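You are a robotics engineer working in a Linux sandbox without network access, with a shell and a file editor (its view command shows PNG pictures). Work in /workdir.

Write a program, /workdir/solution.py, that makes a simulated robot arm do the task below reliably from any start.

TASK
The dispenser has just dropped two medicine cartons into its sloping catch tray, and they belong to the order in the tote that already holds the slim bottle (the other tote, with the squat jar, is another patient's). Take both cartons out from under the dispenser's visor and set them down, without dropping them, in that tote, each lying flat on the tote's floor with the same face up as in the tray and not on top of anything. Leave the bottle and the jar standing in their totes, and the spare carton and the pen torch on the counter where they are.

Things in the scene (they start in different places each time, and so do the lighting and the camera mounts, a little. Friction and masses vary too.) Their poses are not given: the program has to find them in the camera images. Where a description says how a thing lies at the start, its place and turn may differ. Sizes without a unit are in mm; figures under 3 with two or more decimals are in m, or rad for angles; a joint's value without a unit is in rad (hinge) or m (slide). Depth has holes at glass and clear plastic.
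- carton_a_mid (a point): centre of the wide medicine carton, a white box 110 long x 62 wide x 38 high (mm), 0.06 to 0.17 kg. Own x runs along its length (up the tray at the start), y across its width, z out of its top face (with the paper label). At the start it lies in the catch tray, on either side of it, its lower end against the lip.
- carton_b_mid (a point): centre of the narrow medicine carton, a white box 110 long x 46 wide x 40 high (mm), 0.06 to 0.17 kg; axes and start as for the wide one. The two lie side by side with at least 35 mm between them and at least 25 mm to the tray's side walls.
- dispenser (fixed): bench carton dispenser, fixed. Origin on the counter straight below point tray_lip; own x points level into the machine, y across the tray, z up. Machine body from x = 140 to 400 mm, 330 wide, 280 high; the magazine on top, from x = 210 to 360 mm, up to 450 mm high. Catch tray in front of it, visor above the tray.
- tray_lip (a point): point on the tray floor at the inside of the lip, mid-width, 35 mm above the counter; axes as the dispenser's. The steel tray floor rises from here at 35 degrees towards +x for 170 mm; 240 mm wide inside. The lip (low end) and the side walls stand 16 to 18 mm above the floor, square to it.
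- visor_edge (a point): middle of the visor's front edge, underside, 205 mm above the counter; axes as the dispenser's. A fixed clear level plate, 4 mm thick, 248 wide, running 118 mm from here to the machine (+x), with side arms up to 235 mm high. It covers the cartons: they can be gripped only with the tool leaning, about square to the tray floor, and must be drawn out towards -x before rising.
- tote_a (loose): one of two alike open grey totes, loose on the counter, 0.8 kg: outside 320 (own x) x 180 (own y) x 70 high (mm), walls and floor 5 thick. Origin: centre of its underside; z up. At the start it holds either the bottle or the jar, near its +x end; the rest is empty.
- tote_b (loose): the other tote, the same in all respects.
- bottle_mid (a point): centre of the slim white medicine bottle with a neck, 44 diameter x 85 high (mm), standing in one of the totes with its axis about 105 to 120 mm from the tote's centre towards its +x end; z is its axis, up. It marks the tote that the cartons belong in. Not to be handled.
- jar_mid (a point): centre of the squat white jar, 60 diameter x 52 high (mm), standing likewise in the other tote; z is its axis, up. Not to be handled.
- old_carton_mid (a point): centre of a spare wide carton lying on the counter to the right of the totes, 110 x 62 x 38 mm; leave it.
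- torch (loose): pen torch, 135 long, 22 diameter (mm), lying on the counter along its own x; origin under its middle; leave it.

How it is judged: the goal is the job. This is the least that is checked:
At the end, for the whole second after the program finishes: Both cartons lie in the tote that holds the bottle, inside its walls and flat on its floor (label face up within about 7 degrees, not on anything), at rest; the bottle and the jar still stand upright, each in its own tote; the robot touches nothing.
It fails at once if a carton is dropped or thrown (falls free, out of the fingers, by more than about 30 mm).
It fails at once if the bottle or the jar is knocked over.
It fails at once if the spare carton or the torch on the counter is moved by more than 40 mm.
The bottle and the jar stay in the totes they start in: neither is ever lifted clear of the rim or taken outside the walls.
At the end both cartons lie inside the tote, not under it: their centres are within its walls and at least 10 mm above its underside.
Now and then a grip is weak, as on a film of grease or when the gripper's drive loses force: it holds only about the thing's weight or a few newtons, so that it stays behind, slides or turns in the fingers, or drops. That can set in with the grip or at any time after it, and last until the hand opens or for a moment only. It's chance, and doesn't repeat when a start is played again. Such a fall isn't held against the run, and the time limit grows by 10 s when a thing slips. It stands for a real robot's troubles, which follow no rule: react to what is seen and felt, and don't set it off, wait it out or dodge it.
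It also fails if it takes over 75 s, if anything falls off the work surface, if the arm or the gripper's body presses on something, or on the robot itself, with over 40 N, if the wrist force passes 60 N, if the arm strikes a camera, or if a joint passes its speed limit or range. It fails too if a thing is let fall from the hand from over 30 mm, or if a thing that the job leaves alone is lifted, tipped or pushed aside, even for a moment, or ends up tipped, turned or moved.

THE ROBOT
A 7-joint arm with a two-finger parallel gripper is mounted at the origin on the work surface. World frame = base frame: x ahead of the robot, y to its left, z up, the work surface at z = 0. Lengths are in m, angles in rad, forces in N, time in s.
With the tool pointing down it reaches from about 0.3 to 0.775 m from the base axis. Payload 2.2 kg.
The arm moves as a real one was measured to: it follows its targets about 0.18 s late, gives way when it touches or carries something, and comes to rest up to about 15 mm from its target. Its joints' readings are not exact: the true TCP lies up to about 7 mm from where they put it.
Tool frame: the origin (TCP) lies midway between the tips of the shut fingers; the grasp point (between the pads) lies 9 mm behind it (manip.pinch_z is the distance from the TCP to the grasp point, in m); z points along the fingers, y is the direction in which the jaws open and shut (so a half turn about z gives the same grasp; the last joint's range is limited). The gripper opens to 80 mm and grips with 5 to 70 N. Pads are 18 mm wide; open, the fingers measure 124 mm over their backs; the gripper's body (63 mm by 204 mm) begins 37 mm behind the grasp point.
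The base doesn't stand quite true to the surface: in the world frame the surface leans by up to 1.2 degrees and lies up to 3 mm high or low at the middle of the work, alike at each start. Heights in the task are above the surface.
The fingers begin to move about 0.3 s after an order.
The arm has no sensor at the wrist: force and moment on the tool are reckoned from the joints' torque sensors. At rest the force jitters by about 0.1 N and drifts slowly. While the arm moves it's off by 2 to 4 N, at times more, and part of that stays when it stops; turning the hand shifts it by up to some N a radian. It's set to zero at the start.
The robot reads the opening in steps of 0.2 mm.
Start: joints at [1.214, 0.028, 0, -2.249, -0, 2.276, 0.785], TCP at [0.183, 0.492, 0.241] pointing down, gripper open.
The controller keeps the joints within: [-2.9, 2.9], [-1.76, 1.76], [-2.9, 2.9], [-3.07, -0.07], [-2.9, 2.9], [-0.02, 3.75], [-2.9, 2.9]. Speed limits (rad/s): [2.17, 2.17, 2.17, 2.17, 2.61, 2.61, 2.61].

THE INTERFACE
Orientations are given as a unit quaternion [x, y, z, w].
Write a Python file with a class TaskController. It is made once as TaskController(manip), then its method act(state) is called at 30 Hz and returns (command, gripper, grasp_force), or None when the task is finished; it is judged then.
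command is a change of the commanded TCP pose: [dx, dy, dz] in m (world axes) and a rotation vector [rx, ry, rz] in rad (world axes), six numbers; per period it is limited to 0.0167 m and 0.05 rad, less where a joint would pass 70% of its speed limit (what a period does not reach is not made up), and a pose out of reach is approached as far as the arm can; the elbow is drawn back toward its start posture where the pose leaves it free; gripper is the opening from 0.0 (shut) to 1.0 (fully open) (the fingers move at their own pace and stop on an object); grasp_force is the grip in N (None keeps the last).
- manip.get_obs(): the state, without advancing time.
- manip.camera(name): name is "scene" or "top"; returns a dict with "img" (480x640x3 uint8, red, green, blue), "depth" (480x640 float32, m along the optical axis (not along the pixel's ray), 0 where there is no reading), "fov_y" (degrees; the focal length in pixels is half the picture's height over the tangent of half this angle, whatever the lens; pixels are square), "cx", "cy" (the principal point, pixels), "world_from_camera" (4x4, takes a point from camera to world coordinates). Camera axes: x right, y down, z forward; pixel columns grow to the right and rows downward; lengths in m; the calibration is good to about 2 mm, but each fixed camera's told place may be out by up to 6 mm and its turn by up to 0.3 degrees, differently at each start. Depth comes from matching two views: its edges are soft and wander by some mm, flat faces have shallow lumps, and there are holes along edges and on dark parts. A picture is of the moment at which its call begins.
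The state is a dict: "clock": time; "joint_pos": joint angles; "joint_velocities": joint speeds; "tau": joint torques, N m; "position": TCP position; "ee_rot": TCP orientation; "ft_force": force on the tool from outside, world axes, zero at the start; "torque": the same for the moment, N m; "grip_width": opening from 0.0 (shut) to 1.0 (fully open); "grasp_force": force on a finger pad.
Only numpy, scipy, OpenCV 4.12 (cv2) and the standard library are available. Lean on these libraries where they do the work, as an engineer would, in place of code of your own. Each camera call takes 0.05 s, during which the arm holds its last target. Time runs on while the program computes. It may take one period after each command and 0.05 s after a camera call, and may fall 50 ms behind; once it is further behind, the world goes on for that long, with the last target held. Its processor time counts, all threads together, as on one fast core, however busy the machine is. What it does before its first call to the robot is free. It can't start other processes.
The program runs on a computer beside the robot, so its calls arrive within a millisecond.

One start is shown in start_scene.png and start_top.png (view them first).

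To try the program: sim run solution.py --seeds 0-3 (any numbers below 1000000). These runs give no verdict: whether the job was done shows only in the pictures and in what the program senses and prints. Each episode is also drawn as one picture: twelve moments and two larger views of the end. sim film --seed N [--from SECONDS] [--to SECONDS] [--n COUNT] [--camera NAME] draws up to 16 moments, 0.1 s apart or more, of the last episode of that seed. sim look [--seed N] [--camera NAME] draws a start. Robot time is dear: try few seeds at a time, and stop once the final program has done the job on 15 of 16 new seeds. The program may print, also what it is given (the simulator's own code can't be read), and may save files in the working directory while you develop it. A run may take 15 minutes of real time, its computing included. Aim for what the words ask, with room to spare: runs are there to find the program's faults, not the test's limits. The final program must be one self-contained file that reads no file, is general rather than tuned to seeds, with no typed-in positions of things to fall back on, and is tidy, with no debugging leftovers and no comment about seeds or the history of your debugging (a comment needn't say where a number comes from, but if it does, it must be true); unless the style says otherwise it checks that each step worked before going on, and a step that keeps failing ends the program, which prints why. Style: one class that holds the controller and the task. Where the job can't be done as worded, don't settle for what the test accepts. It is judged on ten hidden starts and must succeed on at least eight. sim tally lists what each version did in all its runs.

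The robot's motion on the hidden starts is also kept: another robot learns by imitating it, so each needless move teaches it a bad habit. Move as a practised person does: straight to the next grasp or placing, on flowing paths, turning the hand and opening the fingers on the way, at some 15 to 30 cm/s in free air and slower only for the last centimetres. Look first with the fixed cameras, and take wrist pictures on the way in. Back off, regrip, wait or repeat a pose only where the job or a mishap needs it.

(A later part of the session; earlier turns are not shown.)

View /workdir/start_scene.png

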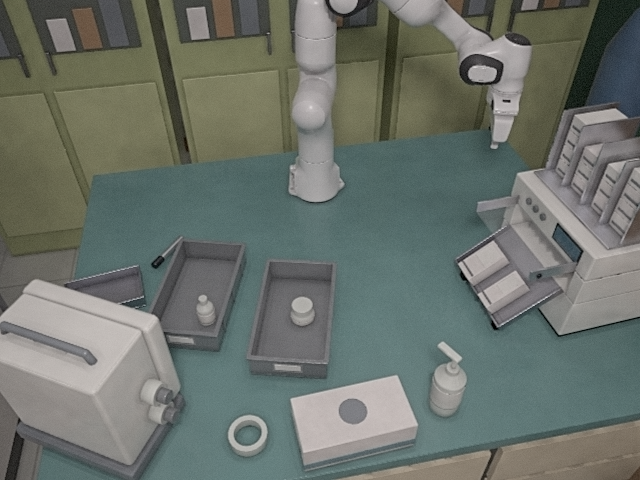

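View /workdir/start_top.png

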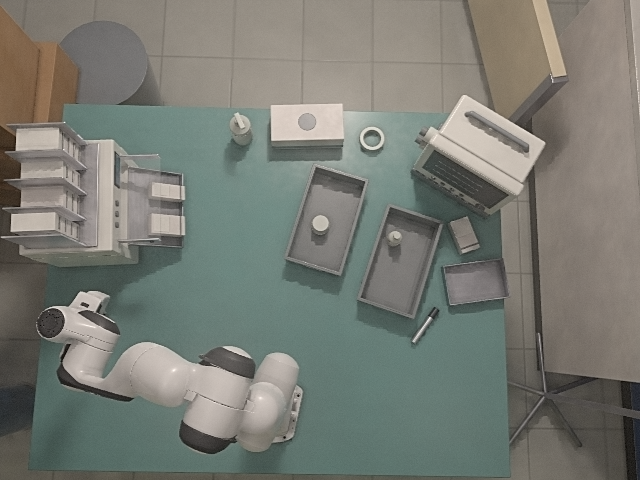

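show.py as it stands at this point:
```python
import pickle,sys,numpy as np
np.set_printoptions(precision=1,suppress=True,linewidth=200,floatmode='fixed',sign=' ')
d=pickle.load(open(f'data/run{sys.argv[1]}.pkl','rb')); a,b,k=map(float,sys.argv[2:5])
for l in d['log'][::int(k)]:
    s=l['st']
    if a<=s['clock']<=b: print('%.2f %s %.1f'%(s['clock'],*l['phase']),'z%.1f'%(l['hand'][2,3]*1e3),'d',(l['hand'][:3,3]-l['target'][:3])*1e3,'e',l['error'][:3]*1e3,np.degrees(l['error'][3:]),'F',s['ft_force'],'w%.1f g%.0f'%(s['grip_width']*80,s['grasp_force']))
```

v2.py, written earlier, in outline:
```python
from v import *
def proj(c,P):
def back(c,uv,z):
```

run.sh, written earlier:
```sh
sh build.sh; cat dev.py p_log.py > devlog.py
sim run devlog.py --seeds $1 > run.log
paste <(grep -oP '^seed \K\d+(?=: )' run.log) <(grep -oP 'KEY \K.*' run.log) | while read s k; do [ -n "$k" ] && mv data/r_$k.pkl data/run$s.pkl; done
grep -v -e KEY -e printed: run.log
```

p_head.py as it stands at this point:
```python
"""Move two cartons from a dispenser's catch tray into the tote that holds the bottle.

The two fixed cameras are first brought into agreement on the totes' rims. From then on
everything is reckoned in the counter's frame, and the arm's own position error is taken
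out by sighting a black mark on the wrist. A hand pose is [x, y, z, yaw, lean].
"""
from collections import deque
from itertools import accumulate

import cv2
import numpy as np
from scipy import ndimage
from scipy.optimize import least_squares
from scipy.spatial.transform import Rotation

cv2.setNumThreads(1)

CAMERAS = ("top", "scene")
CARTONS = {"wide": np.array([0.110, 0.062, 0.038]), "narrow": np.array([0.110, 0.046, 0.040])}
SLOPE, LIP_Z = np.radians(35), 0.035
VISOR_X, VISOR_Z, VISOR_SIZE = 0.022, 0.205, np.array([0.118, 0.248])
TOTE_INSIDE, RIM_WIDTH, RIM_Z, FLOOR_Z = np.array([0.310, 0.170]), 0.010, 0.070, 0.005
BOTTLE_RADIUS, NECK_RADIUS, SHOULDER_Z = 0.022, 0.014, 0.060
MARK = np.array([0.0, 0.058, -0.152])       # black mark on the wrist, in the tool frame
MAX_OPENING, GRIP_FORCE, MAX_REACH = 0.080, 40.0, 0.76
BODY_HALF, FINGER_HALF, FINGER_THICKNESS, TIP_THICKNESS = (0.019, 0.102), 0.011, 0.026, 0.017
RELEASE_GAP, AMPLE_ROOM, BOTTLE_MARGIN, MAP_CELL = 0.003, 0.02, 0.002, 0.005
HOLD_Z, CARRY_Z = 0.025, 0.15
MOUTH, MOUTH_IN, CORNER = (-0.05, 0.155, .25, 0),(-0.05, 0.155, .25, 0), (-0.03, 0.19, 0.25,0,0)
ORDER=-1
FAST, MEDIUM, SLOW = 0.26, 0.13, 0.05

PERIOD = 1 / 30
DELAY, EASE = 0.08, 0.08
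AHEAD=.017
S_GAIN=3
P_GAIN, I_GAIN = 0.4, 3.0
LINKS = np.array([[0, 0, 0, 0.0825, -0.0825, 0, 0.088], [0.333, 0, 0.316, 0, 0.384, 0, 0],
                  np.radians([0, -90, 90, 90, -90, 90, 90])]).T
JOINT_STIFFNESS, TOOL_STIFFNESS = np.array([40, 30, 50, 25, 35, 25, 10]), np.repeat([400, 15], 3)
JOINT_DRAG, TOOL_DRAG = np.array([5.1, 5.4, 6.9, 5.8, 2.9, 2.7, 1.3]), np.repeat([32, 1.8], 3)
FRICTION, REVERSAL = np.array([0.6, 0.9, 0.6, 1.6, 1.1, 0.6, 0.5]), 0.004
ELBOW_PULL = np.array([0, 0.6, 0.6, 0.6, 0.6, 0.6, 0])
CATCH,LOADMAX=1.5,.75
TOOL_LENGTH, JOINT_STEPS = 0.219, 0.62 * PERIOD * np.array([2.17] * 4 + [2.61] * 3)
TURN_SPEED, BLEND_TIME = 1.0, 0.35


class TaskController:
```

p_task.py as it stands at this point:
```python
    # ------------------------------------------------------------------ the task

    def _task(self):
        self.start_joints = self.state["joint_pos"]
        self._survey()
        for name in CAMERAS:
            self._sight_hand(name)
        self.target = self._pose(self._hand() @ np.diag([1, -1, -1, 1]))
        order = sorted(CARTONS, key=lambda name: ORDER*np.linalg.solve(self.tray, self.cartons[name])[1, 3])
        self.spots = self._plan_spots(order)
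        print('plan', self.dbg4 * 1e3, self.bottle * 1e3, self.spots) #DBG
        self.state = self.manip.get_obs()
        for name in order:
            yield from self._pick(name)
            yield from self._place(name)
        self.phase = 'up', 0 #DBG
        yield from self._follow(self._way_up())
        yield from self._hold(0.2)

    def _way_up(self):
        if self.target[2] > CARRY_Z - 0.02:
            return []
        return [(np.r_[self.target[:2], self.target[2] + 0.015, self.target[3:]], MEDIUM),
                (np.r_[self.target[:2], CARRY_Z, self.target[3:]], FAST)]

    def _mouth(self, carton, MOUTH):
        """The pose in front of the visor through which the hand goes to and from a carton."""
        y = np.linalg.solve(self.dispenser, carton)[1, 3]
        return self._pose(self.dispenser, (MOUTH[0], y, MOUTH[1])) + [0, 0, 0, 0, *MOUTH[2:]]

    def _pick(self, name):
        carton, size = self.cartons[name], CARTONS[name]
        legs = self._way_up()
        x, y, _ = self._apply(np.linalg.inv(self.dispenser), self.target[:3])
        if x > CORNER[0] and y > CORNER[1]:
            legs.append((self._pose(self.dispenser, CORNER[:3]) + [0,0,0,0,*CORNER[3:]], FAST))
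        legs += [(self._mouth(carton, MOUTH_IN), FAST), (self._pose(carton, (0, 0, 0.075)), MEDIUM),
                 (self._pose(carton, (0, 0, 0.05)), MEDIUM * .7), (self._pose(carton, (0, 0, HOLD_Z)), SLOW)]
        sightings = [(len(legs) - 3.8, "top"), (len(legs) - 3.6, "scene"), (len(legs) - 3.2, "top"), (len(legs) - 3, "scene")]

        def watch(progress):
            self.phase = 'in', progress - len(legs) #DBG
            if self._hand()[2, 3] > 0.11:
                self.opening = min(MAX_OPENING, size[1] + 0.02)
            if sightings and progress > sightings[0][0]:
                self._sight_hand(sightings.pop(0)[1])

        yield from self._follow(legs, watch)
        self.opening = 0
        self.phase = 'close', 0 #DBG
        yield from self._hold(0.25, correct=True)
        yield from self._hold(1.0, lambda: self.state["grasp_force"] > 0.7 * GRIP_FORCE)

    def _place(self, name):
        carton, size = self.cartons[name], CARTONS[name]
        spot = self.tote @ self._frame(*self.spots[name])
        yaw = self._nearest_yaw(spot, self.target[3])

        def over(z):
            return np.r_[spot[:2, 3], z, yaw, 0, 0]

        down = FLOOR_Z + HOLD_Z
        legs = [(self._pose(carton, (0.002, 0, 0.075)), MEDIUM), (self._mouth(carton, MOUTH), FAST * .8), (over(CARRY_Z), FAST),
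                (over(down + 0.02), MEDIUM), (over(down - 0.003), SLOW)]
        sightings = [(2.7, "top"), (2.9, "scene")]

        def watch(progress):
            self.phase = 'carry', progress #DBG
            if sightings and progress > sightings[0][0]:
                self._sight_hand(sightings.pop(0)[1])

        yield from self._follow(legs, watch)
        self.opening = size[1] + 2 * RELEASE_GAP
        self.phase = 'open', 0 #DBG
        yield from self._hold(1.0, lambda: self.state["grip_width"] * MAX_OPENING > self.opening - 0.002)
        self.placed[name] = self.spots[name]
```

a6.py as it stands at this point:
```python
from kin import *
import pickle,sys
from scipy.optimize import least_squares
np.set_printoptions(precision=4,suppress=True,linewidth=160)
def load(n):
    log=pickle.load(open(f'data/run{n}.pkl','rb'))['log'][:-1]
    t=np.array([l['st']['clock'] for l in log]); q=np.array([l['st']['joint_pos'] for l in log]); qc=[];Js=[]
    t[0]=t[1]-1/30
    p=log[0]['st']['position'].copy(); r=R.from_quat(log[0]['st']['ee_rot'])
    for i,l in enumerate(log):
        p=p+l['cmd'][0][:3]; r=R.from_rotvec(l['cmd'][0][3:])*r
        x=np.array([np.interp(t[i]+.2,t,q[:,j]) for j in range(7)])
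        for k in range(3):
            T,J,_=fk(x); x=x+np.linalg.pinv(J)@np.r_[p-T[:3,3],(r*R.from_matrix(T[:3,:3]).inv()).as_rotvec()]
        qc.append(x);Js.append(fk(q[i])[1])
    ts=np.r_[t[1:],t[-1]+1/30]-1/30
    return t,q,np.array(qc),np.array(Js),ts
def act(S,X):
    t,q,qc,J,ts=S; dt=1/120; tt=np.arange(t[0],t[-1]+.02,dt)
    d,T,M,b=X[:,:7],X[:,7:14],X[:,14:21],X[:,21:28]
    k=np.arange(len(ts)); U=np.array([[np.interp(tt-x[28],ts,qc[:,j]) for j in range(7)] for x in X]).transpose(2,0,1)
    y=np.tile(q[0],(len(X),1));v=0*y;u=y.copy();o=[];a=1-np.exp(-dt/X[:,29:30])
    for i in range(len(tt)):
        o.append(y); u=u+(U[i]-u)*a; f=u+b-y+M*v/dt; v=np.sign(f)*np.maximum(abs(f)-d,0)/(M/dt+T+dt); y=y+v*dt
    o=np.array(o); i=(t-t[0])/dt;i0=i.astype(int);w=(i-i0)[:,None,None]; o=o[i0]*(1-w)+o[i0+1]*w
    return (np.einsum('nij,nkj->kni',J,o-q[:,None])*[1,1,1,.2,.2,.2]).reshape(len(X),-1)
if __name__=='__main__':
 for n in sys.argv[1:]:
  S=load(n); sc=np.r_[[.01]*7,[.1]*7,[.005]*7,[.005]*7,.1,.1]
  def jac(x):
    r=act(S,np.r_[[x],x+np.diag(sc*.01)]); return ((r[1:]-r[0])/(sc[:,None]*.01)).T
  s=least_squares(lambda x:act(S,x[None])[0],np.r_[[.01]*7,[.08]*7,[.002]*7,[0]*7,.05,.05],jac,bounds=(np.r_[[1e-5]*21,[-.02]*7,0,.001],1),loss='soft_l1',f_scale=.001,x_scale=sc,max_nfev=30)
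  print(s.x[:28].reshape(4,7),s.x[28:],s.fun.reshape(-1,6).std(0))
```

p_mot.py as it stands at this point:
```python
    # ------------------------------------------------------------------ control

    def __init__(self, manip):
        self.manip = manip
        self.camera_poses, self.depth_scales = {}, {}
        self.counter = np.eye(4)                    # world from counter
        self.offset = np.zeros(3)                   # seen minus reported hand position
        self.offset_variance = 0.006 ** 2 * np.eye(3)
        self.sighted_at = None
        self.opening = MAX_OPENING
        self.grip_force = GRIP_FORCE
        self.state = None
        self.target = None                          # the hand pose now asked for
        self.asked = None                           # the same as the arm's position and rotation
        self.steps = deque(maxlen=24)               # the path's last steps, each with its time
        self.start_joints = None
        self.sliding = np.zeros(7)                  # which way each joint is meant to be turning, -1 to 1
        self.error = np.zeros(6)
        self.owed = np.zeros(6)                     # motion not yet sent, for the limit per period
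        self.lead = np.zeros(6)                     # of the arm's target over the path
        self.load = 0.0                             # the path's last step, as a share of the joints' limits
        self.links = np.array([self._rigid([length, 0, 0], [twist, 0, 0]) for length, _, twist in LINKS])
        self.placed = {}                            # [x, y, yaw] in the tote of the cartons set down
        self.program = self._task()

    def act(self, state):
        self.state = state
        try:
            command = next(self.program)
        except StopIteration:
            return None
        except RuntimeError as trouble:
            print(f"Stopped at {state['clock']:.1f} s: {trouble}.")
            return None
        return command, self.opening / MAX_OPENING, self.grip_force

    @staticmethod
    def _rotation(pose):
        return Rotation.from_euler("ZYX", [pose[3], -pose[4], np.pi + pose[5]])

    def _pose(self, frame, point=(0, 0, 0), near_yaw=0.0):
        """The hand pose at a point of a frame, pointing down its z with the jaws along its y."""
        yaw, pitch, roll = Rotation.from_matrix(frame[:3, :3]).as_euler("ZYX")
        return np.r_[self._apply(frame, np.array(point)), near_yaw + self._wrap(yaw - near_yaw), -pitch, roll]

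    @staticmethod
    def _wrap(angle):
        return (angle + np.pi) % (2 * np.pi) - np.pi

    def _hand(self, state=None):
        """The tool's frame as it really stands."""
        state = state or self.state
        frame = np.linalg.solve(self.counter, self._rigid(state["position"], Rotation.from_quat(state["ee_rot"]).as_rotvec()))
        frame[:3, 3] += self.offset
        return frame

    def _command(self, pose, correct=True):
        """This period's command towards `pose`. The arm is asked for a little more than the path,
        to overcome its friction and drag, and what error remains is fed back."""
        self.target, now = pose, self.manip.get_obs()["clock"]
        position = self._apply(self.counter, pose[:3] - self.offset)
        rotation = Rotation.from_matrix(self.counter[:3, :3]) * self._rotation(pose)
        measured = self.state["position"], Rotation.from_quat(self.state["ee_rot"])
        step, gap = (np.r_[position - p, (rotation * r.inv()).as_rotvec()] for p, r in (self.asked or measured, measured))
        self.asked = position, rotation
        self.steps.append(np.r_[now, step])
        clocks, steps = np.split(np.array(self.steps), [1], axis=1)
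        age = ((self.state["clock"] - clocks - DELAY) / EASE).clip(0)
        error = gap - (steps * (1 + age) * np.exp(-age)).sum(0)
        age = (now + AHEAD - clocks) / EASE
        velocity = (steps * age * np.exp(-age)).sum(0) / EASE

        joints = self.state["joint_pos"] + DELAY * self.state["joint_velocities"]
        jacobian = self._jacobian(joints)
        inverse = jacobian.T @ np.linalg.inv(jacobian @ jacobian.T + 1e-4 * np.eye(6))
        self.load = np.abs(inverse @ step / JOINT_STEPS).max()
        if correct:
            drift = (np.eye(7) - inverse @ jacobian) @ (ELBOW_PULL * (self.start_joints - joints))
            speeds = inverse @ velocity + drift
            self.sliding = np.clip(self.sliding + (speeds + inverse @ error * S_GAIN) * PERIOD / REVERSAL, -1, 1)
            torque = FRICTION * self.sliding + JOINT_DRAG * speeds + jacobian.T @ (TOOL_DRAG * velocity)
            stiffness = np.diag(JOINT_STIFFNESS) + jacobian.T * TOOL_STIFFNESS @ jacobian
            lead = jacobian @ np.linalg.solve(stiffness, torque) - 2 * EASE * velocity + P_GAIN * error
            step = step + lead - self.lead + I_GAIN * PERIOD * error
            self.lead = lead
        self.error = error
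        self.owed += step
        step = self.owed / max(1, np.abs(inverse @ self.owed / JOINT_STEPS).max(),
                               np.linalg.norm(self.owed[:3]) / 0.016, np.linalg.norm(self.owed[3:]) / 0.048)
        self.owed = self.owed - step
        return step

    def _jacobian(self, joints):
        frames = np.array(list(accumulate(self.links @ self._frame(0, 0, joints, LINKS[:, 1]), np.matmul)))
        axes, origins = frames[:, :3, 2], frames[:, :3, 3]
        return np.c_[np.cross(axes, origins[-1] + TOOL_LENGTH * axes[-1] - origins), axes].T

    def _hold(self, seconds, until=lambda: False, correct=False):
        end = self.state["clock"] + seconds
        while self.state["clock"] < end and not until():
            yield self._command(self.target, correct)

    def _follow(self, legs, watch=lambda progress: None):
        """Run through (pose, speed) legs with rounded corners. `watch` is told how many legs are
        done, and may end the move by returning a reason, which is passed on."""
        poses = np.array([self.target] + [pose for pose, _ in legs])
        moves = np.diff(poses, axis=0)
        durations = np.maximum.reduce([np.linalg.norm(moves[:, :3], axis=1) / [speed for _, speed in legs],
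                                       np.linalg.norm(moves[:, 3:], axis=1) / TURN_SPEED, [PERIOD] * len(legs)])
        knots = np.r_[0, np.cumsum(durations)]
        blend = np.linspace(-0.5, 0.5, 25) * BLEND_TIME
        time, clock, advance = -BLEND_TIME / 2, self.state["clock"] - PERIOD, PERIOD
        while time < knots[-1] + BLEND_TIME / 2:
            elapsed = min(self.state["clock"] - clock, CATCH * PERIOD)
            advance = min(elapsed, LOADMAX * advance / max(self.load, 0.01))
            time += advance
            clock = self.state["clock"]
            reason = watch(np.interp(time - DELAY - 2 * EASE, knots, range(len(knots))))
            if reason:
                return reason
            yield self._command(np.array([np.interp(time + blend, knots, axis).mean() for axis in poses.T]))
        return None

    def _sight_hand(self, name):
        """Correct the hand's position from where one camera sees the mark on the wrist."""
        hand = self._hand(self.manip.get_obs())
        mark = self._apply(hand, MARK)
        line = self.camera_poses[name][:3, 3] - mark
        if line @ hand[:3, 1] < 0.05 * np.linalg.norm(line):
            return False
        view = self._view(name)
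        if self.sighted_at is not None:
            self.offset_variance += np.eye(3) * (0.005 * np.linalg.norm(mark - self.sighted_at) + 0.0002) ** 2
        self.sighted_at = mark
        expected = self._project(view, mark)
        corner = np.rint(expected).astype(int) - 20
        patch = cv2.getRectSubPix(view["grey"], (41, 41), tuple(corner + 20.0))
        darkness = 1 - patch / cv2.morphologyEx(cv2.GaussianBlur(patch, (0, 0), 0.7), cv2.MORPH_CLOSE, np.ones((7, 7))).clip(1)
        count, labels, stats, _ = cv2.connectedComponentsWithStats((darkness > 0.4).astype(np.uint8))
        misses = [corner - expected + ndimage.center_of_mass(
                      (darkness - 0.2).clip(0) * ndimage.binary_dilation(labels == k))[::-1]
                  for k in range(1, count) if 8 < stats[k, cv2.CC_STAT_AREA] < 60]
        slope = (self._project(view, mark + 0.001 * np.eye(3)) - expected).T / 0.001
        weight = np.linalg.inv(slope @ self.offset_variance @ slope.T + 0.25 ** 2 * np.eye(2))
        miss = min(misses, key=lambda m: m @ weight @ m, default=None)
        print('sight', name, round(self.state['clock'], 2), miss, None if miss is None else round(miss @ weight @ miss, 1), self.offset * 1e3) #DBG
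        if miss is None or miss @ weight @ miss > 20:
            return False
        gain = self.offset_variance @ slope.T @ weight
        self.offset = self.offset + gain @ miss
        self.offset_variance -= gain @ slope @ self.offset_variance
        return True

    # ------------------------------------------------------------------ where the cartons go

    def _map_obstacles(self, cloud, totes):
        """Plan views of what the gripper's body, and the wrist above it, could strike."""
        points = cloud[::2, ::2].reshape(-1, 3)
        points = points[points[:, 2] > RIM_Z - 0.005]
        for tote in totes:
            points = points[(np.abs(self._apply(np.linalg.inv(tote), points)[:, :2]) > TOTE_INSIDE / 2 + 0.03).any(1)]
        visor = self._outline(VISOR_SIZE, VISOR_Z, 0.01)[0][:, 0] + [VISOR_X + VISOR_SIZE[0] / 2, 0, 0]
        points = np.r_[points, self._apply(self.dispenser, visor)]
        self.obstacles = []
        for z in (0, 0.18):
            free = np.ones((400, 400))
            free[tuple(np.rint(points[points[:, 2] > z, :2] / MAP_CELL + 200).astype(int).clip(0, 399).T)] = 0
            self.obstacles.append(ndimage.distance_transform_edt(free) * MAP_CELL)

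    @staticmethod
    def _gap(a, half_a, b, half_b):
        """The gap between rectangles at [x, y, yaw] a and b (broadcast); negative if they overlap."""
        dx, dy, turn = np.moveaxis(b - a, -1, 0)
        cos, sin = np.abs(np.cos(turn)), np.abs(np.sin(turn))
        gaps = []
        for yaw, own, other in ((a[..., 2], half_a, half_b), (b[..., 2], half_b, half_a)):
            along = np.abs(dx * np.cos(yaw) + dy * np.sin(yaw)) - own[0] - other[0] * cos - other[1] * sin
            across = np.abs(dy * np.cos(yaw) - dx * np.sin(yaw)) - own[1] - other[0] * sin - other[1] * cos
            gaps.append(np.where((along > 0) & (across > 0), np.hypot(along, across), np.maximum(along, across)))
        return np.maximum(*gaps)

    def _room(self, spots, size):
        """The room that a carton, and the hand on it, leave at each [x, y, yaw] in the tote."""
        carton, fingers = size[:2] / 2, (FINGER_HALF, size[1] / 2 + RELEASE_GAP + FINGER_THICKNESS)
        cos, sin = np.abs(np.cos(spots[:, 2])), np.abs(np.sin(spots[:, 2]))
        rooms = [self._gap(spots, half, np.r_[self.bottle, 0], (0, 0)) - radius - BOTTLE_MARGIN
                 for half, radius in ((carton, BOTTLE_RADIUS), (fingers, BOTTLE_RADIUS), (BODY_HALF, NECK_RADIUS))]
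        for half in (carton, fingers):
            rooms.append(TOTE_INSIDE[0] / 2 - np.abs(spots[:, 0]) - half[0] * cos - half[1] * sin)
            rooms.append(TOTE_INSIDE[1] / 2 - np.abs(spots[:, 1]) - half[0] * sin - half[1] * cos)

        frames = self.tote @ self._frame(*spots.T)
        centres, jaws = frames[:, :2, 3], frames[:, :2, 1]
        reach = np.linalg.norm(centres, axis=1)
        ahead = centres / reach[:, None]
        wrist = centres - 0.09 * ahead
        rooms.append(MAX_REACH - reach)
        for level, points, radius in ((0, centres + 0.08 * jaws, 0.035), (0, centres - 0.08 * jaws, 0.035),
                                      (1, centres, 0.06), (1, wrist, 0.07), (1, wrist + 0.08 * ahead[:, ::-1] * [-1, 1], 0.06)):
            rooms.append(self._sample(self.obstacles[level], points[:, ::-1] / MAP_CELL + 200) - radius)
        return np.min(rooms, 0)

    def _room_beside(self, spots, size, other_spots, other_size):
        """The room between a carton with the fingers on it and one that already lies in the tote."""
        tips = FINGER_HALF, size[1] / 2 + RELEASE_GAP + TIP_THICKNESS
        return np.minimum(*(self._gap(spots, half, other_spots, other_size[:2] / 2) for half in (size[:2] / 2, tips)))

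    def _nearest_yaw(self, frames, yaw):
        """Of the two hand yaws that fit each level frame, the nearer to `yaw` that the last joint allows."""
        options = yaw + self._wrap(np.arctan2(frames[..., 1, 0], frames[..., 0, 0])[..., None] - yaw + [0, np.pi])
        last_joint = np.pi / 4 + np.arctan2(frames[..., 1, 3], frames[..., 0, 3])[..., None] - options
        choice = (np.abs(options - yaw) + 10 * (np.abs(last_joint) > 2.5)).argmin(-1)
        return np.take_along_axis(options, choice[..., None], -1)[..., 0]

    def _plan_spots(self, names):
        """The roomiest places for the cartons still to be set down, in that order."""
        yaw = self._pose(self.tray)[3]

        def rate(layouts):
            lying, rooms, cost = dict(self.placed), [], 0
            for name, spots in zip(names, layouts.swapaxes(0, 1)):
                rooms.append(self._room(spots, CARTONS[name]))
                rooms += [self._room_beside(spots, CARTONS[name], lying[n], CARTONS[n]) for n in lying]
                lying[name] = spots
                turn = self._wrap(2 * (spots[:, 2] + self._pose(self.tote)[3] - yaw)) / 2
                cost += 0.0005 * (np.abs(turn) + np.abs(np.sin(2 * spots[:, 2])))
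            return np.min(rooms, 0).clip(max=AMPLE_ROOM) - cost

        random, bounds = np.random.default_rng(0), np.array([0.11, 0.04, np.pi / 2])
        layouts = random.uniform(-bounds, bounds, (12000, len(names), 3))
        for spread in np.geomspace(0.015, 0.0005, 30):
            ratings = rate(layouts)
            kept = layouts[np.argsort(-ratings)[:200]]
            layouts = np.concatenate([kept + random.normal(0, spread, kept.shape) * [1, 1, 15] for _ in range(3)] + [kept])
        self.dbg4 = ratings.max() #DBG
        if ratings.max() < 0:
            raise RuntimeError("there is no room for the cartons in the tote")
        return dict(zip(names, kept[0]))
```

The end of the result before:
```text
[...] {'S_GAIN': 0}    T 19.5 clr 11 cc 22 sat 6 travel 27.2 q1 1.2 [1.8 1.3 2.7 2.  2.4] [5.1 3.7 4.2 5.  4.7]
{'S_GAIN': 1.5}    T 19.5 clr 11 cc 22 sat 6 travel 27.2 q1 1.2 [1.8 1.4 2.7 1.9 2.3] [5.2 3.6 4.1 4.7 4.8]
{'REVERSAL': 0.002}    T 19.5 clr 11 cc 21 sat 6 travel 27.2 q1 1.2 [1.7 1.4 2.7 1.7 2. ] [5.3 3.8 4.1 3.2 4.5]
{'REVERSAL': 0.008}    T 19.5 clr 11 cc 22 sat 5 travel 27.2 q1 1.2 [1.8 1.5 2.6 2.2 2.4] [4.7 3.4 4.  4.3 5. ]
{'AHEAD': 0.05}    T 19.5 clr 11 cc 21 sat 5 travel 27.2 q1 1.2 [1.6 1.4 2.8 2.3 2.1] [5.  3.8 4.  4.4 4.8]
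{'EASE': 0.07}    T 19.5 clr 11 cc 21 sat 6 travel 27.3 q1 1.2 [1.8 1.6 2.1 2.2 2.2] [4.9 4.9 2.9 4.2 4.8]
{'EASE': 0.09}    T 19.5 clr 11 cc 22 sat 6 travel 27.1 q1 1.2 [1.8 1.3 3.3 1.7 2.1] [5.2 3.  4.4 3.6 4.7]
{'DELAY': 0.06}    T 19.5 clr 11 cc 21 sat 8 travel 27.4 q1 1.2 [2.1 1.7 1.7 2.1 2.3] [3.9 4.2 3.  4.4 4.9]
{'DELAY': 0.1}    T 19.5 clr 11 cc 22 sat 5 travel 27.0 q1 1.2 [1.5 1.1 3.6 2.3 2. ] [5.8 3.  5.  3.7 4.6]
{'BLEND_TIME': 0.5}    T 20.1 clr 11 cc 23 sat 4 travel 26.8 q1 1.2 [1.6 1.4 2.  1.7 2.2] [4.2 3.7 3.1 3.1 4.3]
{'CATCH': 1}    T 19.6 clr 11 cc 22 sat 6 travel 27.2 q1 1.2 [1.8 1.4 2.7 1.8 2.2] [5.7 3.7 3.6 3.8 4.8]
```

```bash
cd /workdir; python3 - <<'E'
import re
s=open('p_head.py').read()
s=s.replace('P_GAIN, I_GAIN = 0.4, 3.0','P_GAIN, I_GAIN = 0.6, 1.8').replace('0.5]), 0.004','0.5]), 0.003').replace('1.0, 0.35','1.0, 0.45').replace('HOLD_Z, CARRY_Z = 0.025, 0.15','HOLD_Z, CARRY_Z = 0.026, 0.14')
s=re.sub(r'MOUTH, MOUTH_IN.*\nORDER=-1\n','MOUTH, MOUTH_LEAN, CORNER = (-0.05, 0.155), np.radians(15), (-0.03, 0.19, 0.25)\n',s)
open('p_head.py','w').write(s)
E
cat > p_task.py <<'E'
    # ------------------------------------------------------------------ the task

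    def _task(self):
        self.start_joints = self.state["joint_pos"]
        self._survey()
        for name in CAMERAS:
            self._sight_hand(name)
        self.target = self.home = self._pose(self._hand() @ np.diag([1, -1, -1, 1]))
        order = sorted(CARTONS, key=lambda name: -np.linalg.solve(self.tray, self.cartons[name])[1, 3])
        self.spots = self._plan_spots(order)
        print('plan', round(self.dbg4 * 1e3, 1), (self.bottle * 1e3).round()) #DBG
        self.state = self.manip.get_obs()
        self.looks = [] #DBG
        for name in order:
            trouble = (yield from self._pick(name)) or (yield from self._place(name))
            if trouble:
                print('TROUBLE', name, trouble, self.state['clock'], self.phase)
                yield from self._follow(self._way_up() if self.target[4] < .3 else [(self._mouth(self.cartons[name]), MEDIUM)])
                yield from self._hold(.5)
                self.looks.append((name, self._hand(), {n: self._view(n, 2) for n in CAMERAS}))
                yield from self._follow([(self._pose(self.dispenser, CORNER), FAST), (self.home, FAST)])
                self.looks.append((name, self._hand(), {n: self._view(n, 2) for n in CAMERAS}))
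                return
        self.phase = 'up', 0 #DBG
        yield from self._follow(self._way_up())
        yield from self._hold(0.2)

    def _way_up(self):
        if self.target[2] > CARRY_Z - 0.02:
            return []
        return [(np.r_[self.target[:2], self.target[2] + 0.02, self.target[3:]], MEDIUM),
                (np.r_[self.target[:2], CARRY_Z, self.target[3:]], FAST * .85)]

    def _mouth(self, carton):
        """The pose in front of the visor through which the hand goes to and from a carton."""
        y = np.linalg.solve(self.dispenser, carton)[1, 3]
        return self._pose(self.dispenser, (MOUTH[0], y, MOUTH[1])) + [0, 0, 0, 0, MOUTH_LEAN, 0]

    def _holds(self, name):
        return abs(self.state["grip_width"] * MAX_OPENING - CARTONS[name][1]) < 0.005

    def _pick(self, name):
        carton, size = self.cartons[name], CARTONS[name]
        legs = self._way_up()
        x, y, _ = self._apply(np.linalg.inv(self.dispenser), self.target[:3])
        if x > CORNER[0] and y > CORNER[1]:
            legs.append((self._pose(self.dispenser, CORNER), FAST))
        legs += [(self._mouth(carton), FAST), (self._pose(carton, (0, 0, 0.075)), MEDIUM),
                 (self._pose(carton, (0, 0, 0.045)), MEDIUM * .7), (self._pose(carton, (0, 0, HOLD_Z + .001)), SLOW)]
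        sightings = [(len(legs) - 3.5, "top"), (len(legs) - 3.1, "scene"), (len(legs) - 2.7, "top"), (len(legs) - 2.3, "scene")]

        def watch(progress):
            self.phase = 'in', progress - len(legs) #DBG
            if self._hand()[2, 3] > 0.11:
                self.opening = min(MAX_OPENING, size[1] + 0.02)
            if sightings and progress > sightings[0][0]:
                self._sight_hand(sightings.pop(0)[1])

        yield from self._follow(legs, watch)
        self.opening = 0
        self.phase = 'close', 0 #DBG
        yield from self._hold(1.2, lambda: self.state["grasp_force"] > 0.7 * GRIP_FORCE, correct=True)
        if not self._holds(name):
            return "missed"

    def _place(self, name):
        carton, size = self.cartons[name], CARTONS[name]
        spot = self.tote @ self._frame(*self.spots[name])
        yaw = self._nearest_yaw(spot, self.target[3])

        def over(z):
            return np.r_[spot[:2, 3], z, yaw, 0, 0]

        down = FLOOR_Z + HOLD_Z
        legs = [(self._pose(carton, (0.002, 0, 0.075)), MEDIUM), (self._mouth(carton), FAST * .8), (over(CARRY_Z), FAST),
                (over(down + 0.025), MEDIUM), (over(down - 0.005), SLOW)]
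        sightings = [(2.8, "top"), (2.95, "scene")]
        forces = deque(maxlen=20)

        def watch(progress):
            self.phase = 'carry', progress #DBG
            if not self._holds(name):
                return "slipped"
            if sightings and progress > sightings[0][0]:
                self._sight_hand(sightings.pop(0)[1])
            forces.append(self.state["ft_force"][2])
            if progress > 3.2 and forces[-1] - np.median(forces) > 6:
                return "touched"

        event = yield from self._follow(legs, watch)
        if event == "slipped":
            return event
        yield from self._hold(0.1, correct=False)
        print('down', name, event, round(self._hand()[2, 3] * 1e3, 1)) #DBG
        self.opening = size[1] + 2 * RELEASE_GAP
        self.phase = 'open', 0 #DBG
        yield from self._hold(1.0, lambda: self.state["grip_width"] * MAX_OPENING > self.opening - 0.004)
        self.placed[name] = self.spots[name]

E
sed -i "s/^        print('sight'/        if miss is None or miss @ weight @ miss > 6: print('sight'/" p_mot.py
sed -i 's/if line @ hand\[:3, 1\] < 0.05 \*/if line @ hand[:3, 1] < -0.02 */' p_mot.py
cat > stats.py <<'E'
import pickle,sys,numpy as np
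np.set_printoptions(precision=1,suppress=True,linewidth=200,floatmode='fixed',sign=' ')
for n in sys.argv[1:]:
    d=pickle.load(open(f'data/run{n}.pkl','rb'));L=d['log'];eg=[];ep=[];eu=[];pp=None;g=[];F=[]
    for l in L:
        H=l['hand'];ph=l['phase']
        if ph[0]=='in' and ph[1]>-1.3 or ph[0]=='close':
            f=min(d['cartons'].values(),key=lambda f:np.linalg.norm(f[:3,3]-H[:3,3])); eg.append(np.linalg.solve(f,H)[:2,3])
        if ph[0] in('carry','open') and H[2,3]<.1 and (ph[1]>3 or ph[0]=='open'): pp=l['target'][:2]; ep.append(np.linalg.norm(H[:2,3]-pp))
        if ph[0] in('in','up') and pp is not None and H[2,3]<.08 and np.linalg.norm(H[:2,3]-pp)<.03: eu.append(np.linalg.norm(H[:2,3]-pp))
        if ph[0]=='carry': g.append(l['st']['grasp_force'])
    q=np.array([l['st']['joint_pos'] for l in L]); f=lambda a:np.abs(a).max(0)*1e3 if len(a) else 0
    print(n,'T%.1f'%L[-1]['st']['clock'],'eg',f(eg),'ep %.1f eu %.1f'%(f(ep),f(eu)),'gmin %.1f'%min(g,default=0),'qmax',q.max(0),'off',L[-1]['offset']*1e3)
E
sh run.sh 0-6,8 | grep -v drawn; python3 stats.py 0 1 2 3 4 5 6 8
```

```text
seed 0: ran (18.31 s, 0.29 s of it while the program computed)
  peaks (forces smoothed over 0.04 s; joint_speed as a share of its limit): {'wrist_N': 8.15, 'joint_speed': 0.65}
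    plan 17.5 [ 87. -32.]
    down narrow touched 30.2
    down wide None 30.7
seed 1: ran (21.84 s, 0.31 s of it while the program computed)
  peaks (forces smoothed over 0.04 s; joint_speed as a share of its limit): {'wrist_N': 8.2, 'joint_speed': 0.47}
    plan 13.8 [-64.  43.]
    down wide touched 30.6
    down narrow touched 31.0
seed 2: ran (19.35 s, 0.32 s of it while the program computed)
  peaks (forces smoothed over 0.04 s; joint_speed as a share of its limit): {'wrist_N': 8.01, 'joint_speed': 0.53}
    plan 15.4 [ 83. -30.]
    down wide touched 29.9
    down narrow touched 29.6
seed 3: ran (18.69 s, 0.29 s of it while the program computed)
  peaks (forces smoothed over 0.04 s; joint_speed as a share of its limit): {'wrist_N': 4.57, 'joint_speed': 0.56}
    plan 13.4 [-78.  23.]
    down wide None 30.4
    down narrow touched 31.3
seed 4: ran (18.18 s, 0.25 s of it while the program computed)
  peaks (forces smoothed over 0.04 s; joint_speed as a share of its limit): {'wrist_N': 7.06, 'joint_speed': 0.55}
    plan 18.9 [-113.  -14.]
    down narrow touched 31.8
    down wide touched 31.6
seed 5: ran (22.31 s, 0.31 s of it while the program computed)
  peaks (forces smoothed over 0.04 s; joint_speed as a share of its limit): {'wrist_N': 11.08, 'joint_speed': 0.7}
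    plan 7.8 [-28. -13.]
    down wide None 37.6
    down narrow touched 29.7
seed 6: ran (17.98 s, 0.22 s of it while the program computed)
  peaks (forces smoothed over 0.04 s; joint_speed as a share of its limit): {'wrist_N': 6.19, 'joint_speed': 0.61}
    plan 5.1 [-43. -10.]
    down wide None 30.7
    down narrow None 30.8
seed 8: ran (19.06 s, 0.21 s of it while the program computed)
  peaks (forces smoothed over 0.04 s; joint_speed as a share of its limit): {'wrist_N': 8.07, 'joint_speed': 0.61}
    plan 10.5 [-67.  -7.]
    down narrow touched 31.7
    down wide touched 30.4
8 run
0 T16.9 eg [ 2.1  3.2] ep 2.5 eu 2.6 gmin 38.2 qmax [ 1.2  0.6  0.8 -2.2  0.8  3.5  0.8] off [ 0.9  1.2  0.6]
1 T20.4 eg [ 1.7  1.0] ep 1.6 eu 2.9 gmin 38.0 qmax [ 1.2  0.7  0.5 -1.8  1.2  2.9  0.8] off [-2.3  6.2 -3.8]
2 T17.9 eg [ 2.4  1.1] ep 3.7 eu 2.6 gmin 38.7 qmax [ 1.2  0.7  0.4 -1.8  1.4  2.9  0.8] off [ 1.3  4.0 -1.4]
3 T17.3 eg [ 1.8  1.0] ep 3.2 eu 3.2 gmin 35.9 qmax [ 1.2  0.6  0.4 -2.1  1.3  2.9  0.8] off [-1.0 -2.9 -1.3]
4 T16.8 eg [ 1.8  0.8] ep 2.2 eu 2.5 gmin 38.8 qmax [ 1.2  0.6  0.5 -2.0  1.4  2.8  0.8] off [-2.7  1.0 -1.8]
5 T20.9 eg [ 2.4  1.3] ep 4.6 eu 3.8 gmin 15.2 qmax [ 1.2  0.7  0.7 -1.8  2.4  3.2  0.8] off [ 0.7 -0.1 -2.0]
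6 T16.6 eg [ 2.3  0.8] ep 3.1 eu 2.5 gmin 35.5 qmax [ 1.2  0.6  0.4 -2.1  1.5  2.9  0.8] off [-2.1 -0.7 -2.3]
8 T17.7 eg [ 1.4  1.1] ep 2.3 eu 2.4 gmin 35.6 qmax [ 1.2  0.5  0.6 -2.2  1.9  3.0  0.8] off [ 1.6 -0.8 -3.3]
```

```bash
cd /workdir; python3 show.py 5 4.3 11.5 3; cat > ends.py <<'E'
import pickle,sys,numpy as np,cv2
from v2 import proj
ims=[]
for n in sys.argv[1:]:
    d=pickle.load(open(f'data/run{n}.pkl','rb')); c=d['end']['scene']; u=proj(c,d['tote'][:3,3]+[0,0,.05]); im=cv2.resize(cv2.getRectSubPix(c['img'][...,::-1].copy(),(170,150),tuple(u)),None,fx=2.7,fy=2.7,interpolation=cv2.INTER_CUBIC); cv2.putText(im,n,(5,25),0,.9,(0,255,255),2); ims.append(im)
while len(ims)%4: ims.append(0*ims[0])
cv2.imwrite('pics/ends.png',np.vstack([np.hstack(ims[i:i+4]) for i in range(0,len(ims),4)]))
E
python3 ends.py 0 1 2 3 4 5 6 8
```

View /workdir/pics/ends.png

```text
4.31 in -0.5 z95.0 d [-1.1 -1.8  5.6] e [-2.7 -1.7  1.9] [ 0.0  0.7 -0.2] F [-1.1 -4.6  0.9] w80.0 g0
4.41 in -0.2 z91.9 d [-0.1 -1.0  3.5] e [-2.5 -1.3  1.5] [-0.0  0.6 -0.1] F [ 0.3 -4.2  2.9] w80.0 g0
4.51 close 0.0 z89.8 d [ 0.5 -0.3  1.6] e [-1.9 -1.0  1.2] [-0.1  0.6 -0.1] F [ 0.0 -3.0  2.4] w80.0 g0
4.61 close 0.0 z88.6 d [ 1.0  0.4  0.4] e [-1.6 -1.0  0.8] [-0.1  0.5 -0.1] F [ 0.1 -5.3  2.3] w80.0 g0
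4.71 close 0.0 z88.4 d [ 1.6  1.1  0.1] e [-1.9 -1.3  0.4] [-0.1  0.5 -0.1] F [ 0.5 -4.8  2.2] w80.0 g0
4.81 close 0.0 z88.6 d [ 2.2  1.4  0.4] e [-2.3 -1.5 -0.2] [-0.2  0.5 -0.1] F [ 1.2 -4.7  1.5] w80.0 g0
4.91 close 0.0 z88.4 d [ 1.6  0.3  0.1] e [-1.6 -0.3 -0.1] [-0.2  0.4 -0.1] F [-0.4 -4.3  0.4] w74.0 g0
5.01 close 0.0 z88.1 d [ 0.8 -0.8 -0.1] e [-0.8  0.8  0.2] [-0.2  0.3 -0.1] F [-0.6 -3.0  2.2] w64.5 g0
5.11 carry 0.0 z88.3 d [ 1.2 -0.3 -1.3] e [-0.5  0.9 -0.1] [-0.2  0.2 -0.1] F [ 0.3 -2.0  0.6] w61.3 g40
5.21 carry 0.0 z88.4 d [ 2.5  1.7 -4.9] e [-0.2  0.4 -0.1] [-0.2  0.2 -0.1] F [ 0.0 -2.2  1.6] w61.3 g40
5.31 carry 0.0 z89.0 d [  5.0   4.2 -10.4] e [-0.3  0.0  0.5] [-0.1  0.2 -0.1] F [ 1.3 -2.4  0.3] w61.6 g16
5.41 carry 0.0 z90.2 d [  8.3   7.0 -17.5] e [-0.8 -0.2  2.0] [ 0.1  0.1 -0.1] F [ 1.7 -2.0 -1.4] w61.6 g15
5.51 carry 0.1 z94.1 d [ 12.5  10.1 -23.5] e [-1.1  0.1  3.0] [ 0.4  0.1  0.0] F [ 1.0 -5.6 -2.0] w61.6 g15
5.61 carry 0.4 z101.1 d [ 16.1  13.5 -25.7] e [-0.9  0.2  3.0] [ 0.8  0.0  0.1] F [ 0.2 -3.8 -2.5] w61.6 g15
5.71 carry 0.5 z110.4 d [ 16.9  13.6 -22.2] e [-1.4  0.5  2.3] [ 0.7 -0.0  0.3] F [ 2.3 -5.5 -0.7] w61.6 g15
5.81 carry 0.6 z119.8 d [ 14.8  11.6 -16.5] e [-1.4  0.6  1.5] [ 0.3 -0.0  0.4] F [-0.3 -5.8 -0.9] w61.6 g15
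5.91 carry 0.7 z127.8 d [ 11.0   9.6 -11.1] e [-0.5  0.2  0.4] [-0.0  0.1  0.4] F [ 0.4 -2.7 -1.7] w61.3 g15
6.01 carry 0.8 z134.0 d [ 7.9  8.3 -6.9] e [ 0.0 -0.1 -0.8] [-0.2  0.3  0.3] F [-0.7 -1.3 -0.7] w61.3 g15
6.11 carry 0.9 z138.1 d [ 6.2  7.5 -4.3] e [-0.2 -0.2 -1.3] [-0.1  0.4  0.2] F [-0.0 -3.4 -0.8] w61.3 g15
6.21 carry 0.9 z140.2 d [ 4.5  8.0 -3.6] e [ 0.1 -1.0 -0.9] [ 0.0  0.4  0.0] F [-0.2 -2.4 -0.6] w61.3 g15
6.31 carry 1.0 z141.4 d [ 2.9  8.9 -3.7] e [ 0.8 -1.9 -0.1] [ 0.1  0.4 -0.0] F [ 0.7 -2.6 -1.1] w61.3 g15
6.41 carry 1.0 z142.4 d [ 2.3  9.5 -3.8] e [ 0.7 -2.2  0.5] [ 0.1  0.4  0.0] F [ 0.1 -0.9 -0.7] w61.3 g15
6.51 carry 1.1 z143.7 d [ 2.4  9.8 -3.7] e [-0.1 -1.9  0.6] [ 0.1  0.3  0.0] F [ 3.3 -0.4 -0.2] w61.3 g15
6.61 carry 1.2 z145.0 d [ 2.1 10.4 -3.6] e [-0.4 -1.4  0.5] [ 0.0  0.2  0.0] F [ 0.8 -2.6 -2.7] w61.3 g15
6.71 carry 1.3 z146.2 d [ 0.6 12.1 -3.6] e [ 0.0 -1.3  0.5] [-0.0  0.1  0.1] F [ 3.0 -3.1 -0.6] w61.3 g15
6.81 carry 1.4 z147.3 d [-1.5 15.1 -3.8] e [ 0.5 -0.9  0.6] [-0.0 -0.0  0.1] F [ 1.2 -2.1  1.3] w61.3 g15
6.91 carry 1.6 z148.6 d [-5.0 21.0 -3.9] e [-0.0  0.5  0.5] [-0.0 -0.1  0.2] F [ 1.1 -1.2 -1.3] w61.3 g15
7.01 carry 1.9 z150.0 d [-14.1  32.8  -3.0] e [-0.5  1.7  0.4] [ 0.0 -0.2  0.3] F [-1.0 -0.7 -1.6] w61.3 g15
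7.11 carry 2.0 z150.8 d [-27.0  43.6  -1.4] e [ 1.2  1.4  0.9] [-0.0 -0.3  0.3] F [ 1.2 -0.8 -1.6] w61.3 g15
7.21 carry 2.1 z152.6 d [-34.3  52.3   1.3] e [ 1.4 -1.5 -0.3] [-0.1 -0.2  0.1] F [ 0.4 -1.6 -0.9] w61.3 g15
7.31 carry 2.2 z155.1 d [-37.6  57.8   4.8] e [ 1.4 -4.5 -2.9] [-0.2 -0.1 -0.2] F [-0.6 -0.8 -0.9] w61.3 g15
7.41 carry 2.2 z155.5 d [-39.0  59.3   6.1] e [ 1.5 -5.1 -3.9] [-0.2 -0.1  0.0] F [ 1.3  0.1 -0.3] w61.3 g15
7.51 carry 2.3 z153.7 d [-39.1  57.3   5.2] e [ 1.2 -2.7 -2.9] [-0.0 -0.2  0.2] F [ 1.4  0.2 -1.5] w61.3 g15
7.61 carry 2.3 z151.4 d [-38.8  55.0   3.8] e [ 0.8 -0.3 -1.5] [ 0.1 -0.3  0.3] F [ 1.8 -1.4 -0.6] w61.3 g15
7.71 carry 2.4 z149.7 d [-38.5  54.3   2.9] e [ 0.4  0.4 -0.6] [ 0.1 -0.3  0.2] F [ 1.0 -2.4 -0.6] w61.3 g15
7.81 carry 2.5 z148.7 d [-38.4  54.8   2.9] e [ 0.3 -0.1 -0.5] [ 0.0 -0.3  0.2] F [ 2.1 -0.2 -3.3] w61.3 g15
7.91 carry 2.5 z148.2 d [-38.3  55.0   3.3] e [ 0.2 -0.4 -0.9] [ 0.0 -0.3  0.2] F [ 1.4 -2.2  0.9] w61.3 g15
8.01 carry 2.6 z147.7 d [-38.3  54.5   3.7] e [ 0.2  0.2 -1.4] [-0.0 -0.2  0.2] F [ 3.0 -0.9  0.4] w60.9 g40
8.11 carry 2.6 z147.1 d [-38.4  53.9   4.0] e [ 0.2  0.8 -1.7] [-0.0 -0.2  0.2] F [ 2.3  0.8 -0.1] w60.9 g40
8.21 carry 2.7 z146.1 d [-38.5  54.4   3.9] e [ 0.4  0.3 -1.6] [-0.1 -0.2  0.1] F [ 2.4 -1.2 -1.7] w60.9 g40
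8.31 carry 2.8 z144.8 d [-37.1  53.1   4.7] e [ 0.4 -0.4 -1.2] [-0.2 -0.1  0.1] F [ 3.2  0.0 -0.3] w60.9 g40
8.41 carry 2.8 z143.4 d [-32.6  46.9   7.9] e [ 0.4 -0.7 -0.8] [-0.2 -0.1 -0.1] F [ 5.1  0.5 -1.1] w60.9 g40
8.51 carry 2.9 z141.4 d [-25.8  36.8  13.2] e [ 0.2 -0.0 -0.7] [-0.2  0.0 -0.1] F [ 4.0 -2.2  0.0] w60.9 g40
8.61 carry 3.0 z137.2 d [-17.5  26.9  18.8] e [ 0.1  1.0 -0.6] [-0.2  0.1 -0.1] F [ 3.8 -3.7  0.4] w60.9 g40
8.76 carry 3.1 z127.5 d [-6.8 10.4 23.6] e [ 0.2  2.1  0.2] [-0.1  0.2 -0.1] F [ 2.7 -1.6 -0.2] w60.9 g40
8.86 carry 3.2 z119.4 d [-3.3  4.2 28.5] e [ 0.5  1.7  0.9] [-0.0  0.1 -0.1] F [ 4.2 -3.6 -0.3] w60.9 g40
8.96 carry 3.4 z109.6 d [-1.4  1.8 31.3] e [ 0.2  0.5  0.2] [ 0.2  0.2 -0.2] F [ 4.1 -2.5  0.1] w60.9 g40
9.06 carry 3.5 z98.0 d [-0.3  1.7 30.8] e [-0.1 -0.9 -0.3] [ 0.3  0.3 -0.2] F [ 4.4 -0.1  0.4] w60.9 g40
9.16 carry 3.7 z85.5 d [-0.2  1.8 27.5] e [ 0.1 -1.6  0.1] [ 0.2  0.3 -0.2] F [ 4.7 -1.3  1.1] w60.9 g40
9.26 carry 3.8 z73.2 d [-0.5  1.1 22.9] e [ 0.5 -1.0  0.8] [ 0.1  0.2 -0.1] F [ 4.5 -1.3  0.6] w60.9 g40
9.36 carry 4.0 z62.5 d [-0.5  0.1 18.1] e [ 0.5 -0.0  1.5] [ 0.0  0.2  0.0] F [ 4.7 -1.6  0.9] w60.9 g40
9.46 carry 4.2 z53.8 d [-0.3 -0.3 14.3] e [ 0.3  0.3  1.7] [-0.2  0.2  0.1] F [ 3.8 -2.0 -0.8] w60.9 g40
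9.56 carry 4.3 z47.1 d [-0.0 -0.1 12.4] e [ 0.0  0.1  1.5] [-0.2  0.2  0.1] F [ 3.7 -2.3 -0.5] w60.9 g40
9.66 carry 4.5 z41.8 d [  0.1   0.3  10.9] e [-0.1 -0.3  0.9] [-0.2  0.2  0.1] F [ 5.1 -0.6  0.1] w60.9 g40
9.76 carry 4.7 z38.8 d [  1.0   0.4  10.6] e [-1.0 -0.4 -1.1] [-0.1  0.4  0.1] F [ 4.2 -1.3  5.3] w60.9 g40
9.86 carry 4.8 z38.8 d [  2.4   0.3  12.3] e [-2.5 -0.3 -5.3] [-0.1  0.6  0.1] F [ 3.9 -0.6  5.0] w60.9 g40
9.96 carry 5.0 z38.0 d [  2.5   0.1  12.0] e [-2.6 -0.1 -7.7] [-0.2  0.6  0.1] F [ 3.4 -0.9  6.8] w60.9 g40
10.06 carry 5.0 z37.6 d [ 3.0 -0.1 11.6] e [-3.1  0.1 -9.6] [-0.1  0.7  0.1] F [ 3.3 -1.1  9.5] w60.9 g40
10.16 open 0.0 z37.6 d [ 3.5 -0.2 11.6] e [ -3.7   0.2 -10.7] [-0.1  0.8  0.1] F [ 3.6 -0.6  8.6] w60.9 g40
10.26 open 0.0 z37.5 d [ 4.0 -0.3 11.5] e [ -4.1   0.3 -11.2] [-0.0  0.8  0.1] F [ 3.0 -0.9  9.6] w60.9 g40
10.36 open 0.0 z37.5 d [ 4.4 -0.3 11.5] e [ -4.6   0.4 -11.3] [-0.0  0.8  0.1] F [ 3.5 -1.2 10.1] w60.9 g40
10.46 in -6.0 z35.6 d [ 3.8 -0.1  9.4] e [-3.9  0.1 -9.6] [-0.1  0.7  0.1] F [ 4.6  0.2  1.8] w64.3 g0
10.56 in -6.0 z28.5 d [ 0.9  0.3 -0.3] e [-0.9 -0.3 -2.4] [-0.1  0.1  0.1] F [ 4.4 -2.5  0.9] w67.7 g0
10.66 in -6.0 z24.6 d [  0.7  -0.3 -10.3] e [-0.7  0.3  1.8] [ 0.0  0.2  0.1] F [ 4.5 -2.7  1.3] w67.9 g0
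10.76 in -6.0 z25.0 d [  1.0  -0.3 -20.7] e [-1.0  0.3  3.3] [ 0.0  0.2  0.1] F [ 3.9 -1.9  1.3] w67.9 g0
10.86 in -6.0 z29.2 d [  1.4  -0.6 -32.1] e [-1.3  0.6  4.0] [-0.0  0.3  0.1] F [ 3.8 -1.2  0.6] w67.9 g0
10.96 in -5.6 z38.5 d [  1.0  -0.9 -42.2] e [-0.9  0.9  3.3] [-0.1  0.3  0.1] F [ 5.3 -2.6 -2.1] w67.9 g0
11.06 in -5.0 z52.9 d [  1.5  -1.7 -48.5] e [-0.9  0.8  1.9] [-0.1  0.2  0.1] F [ 5.3 -2.6 -0.2] w67.9 g0
11.16 in -4.7 z70.9 d [  5.0  -6.5 -47.5] e [-1.1  0.3  0.7] [-0.1  0.2  0.1] F [ 5.6 -3.1 -0.3] w67.9 g0
11.26 in -4.5 z90.4 d [ 10.7 -15.1 -40.6] e [-1.2 -0.1 -0.2] [-0.1  0.3 -0.0] F [ 3.7 -2.3 -0.5] w67.9 g0
11.36 in -4.3 z108.6 d [ 17.7 -26.2 -30.6] e [-1.4  0.2 -0.9] [-0.1  0.4 -0.0] F [ 6.5 -2.4 -1.6] w67.9 g0
11.46 in -4.0 z123.4 d [ 25.0 -38.4 -19.5] e [-1.4  0.8 -1.4] [-0.1  0.4 -0.0] F [ 4.0 -3.7  0.8] w67.9 g0
```

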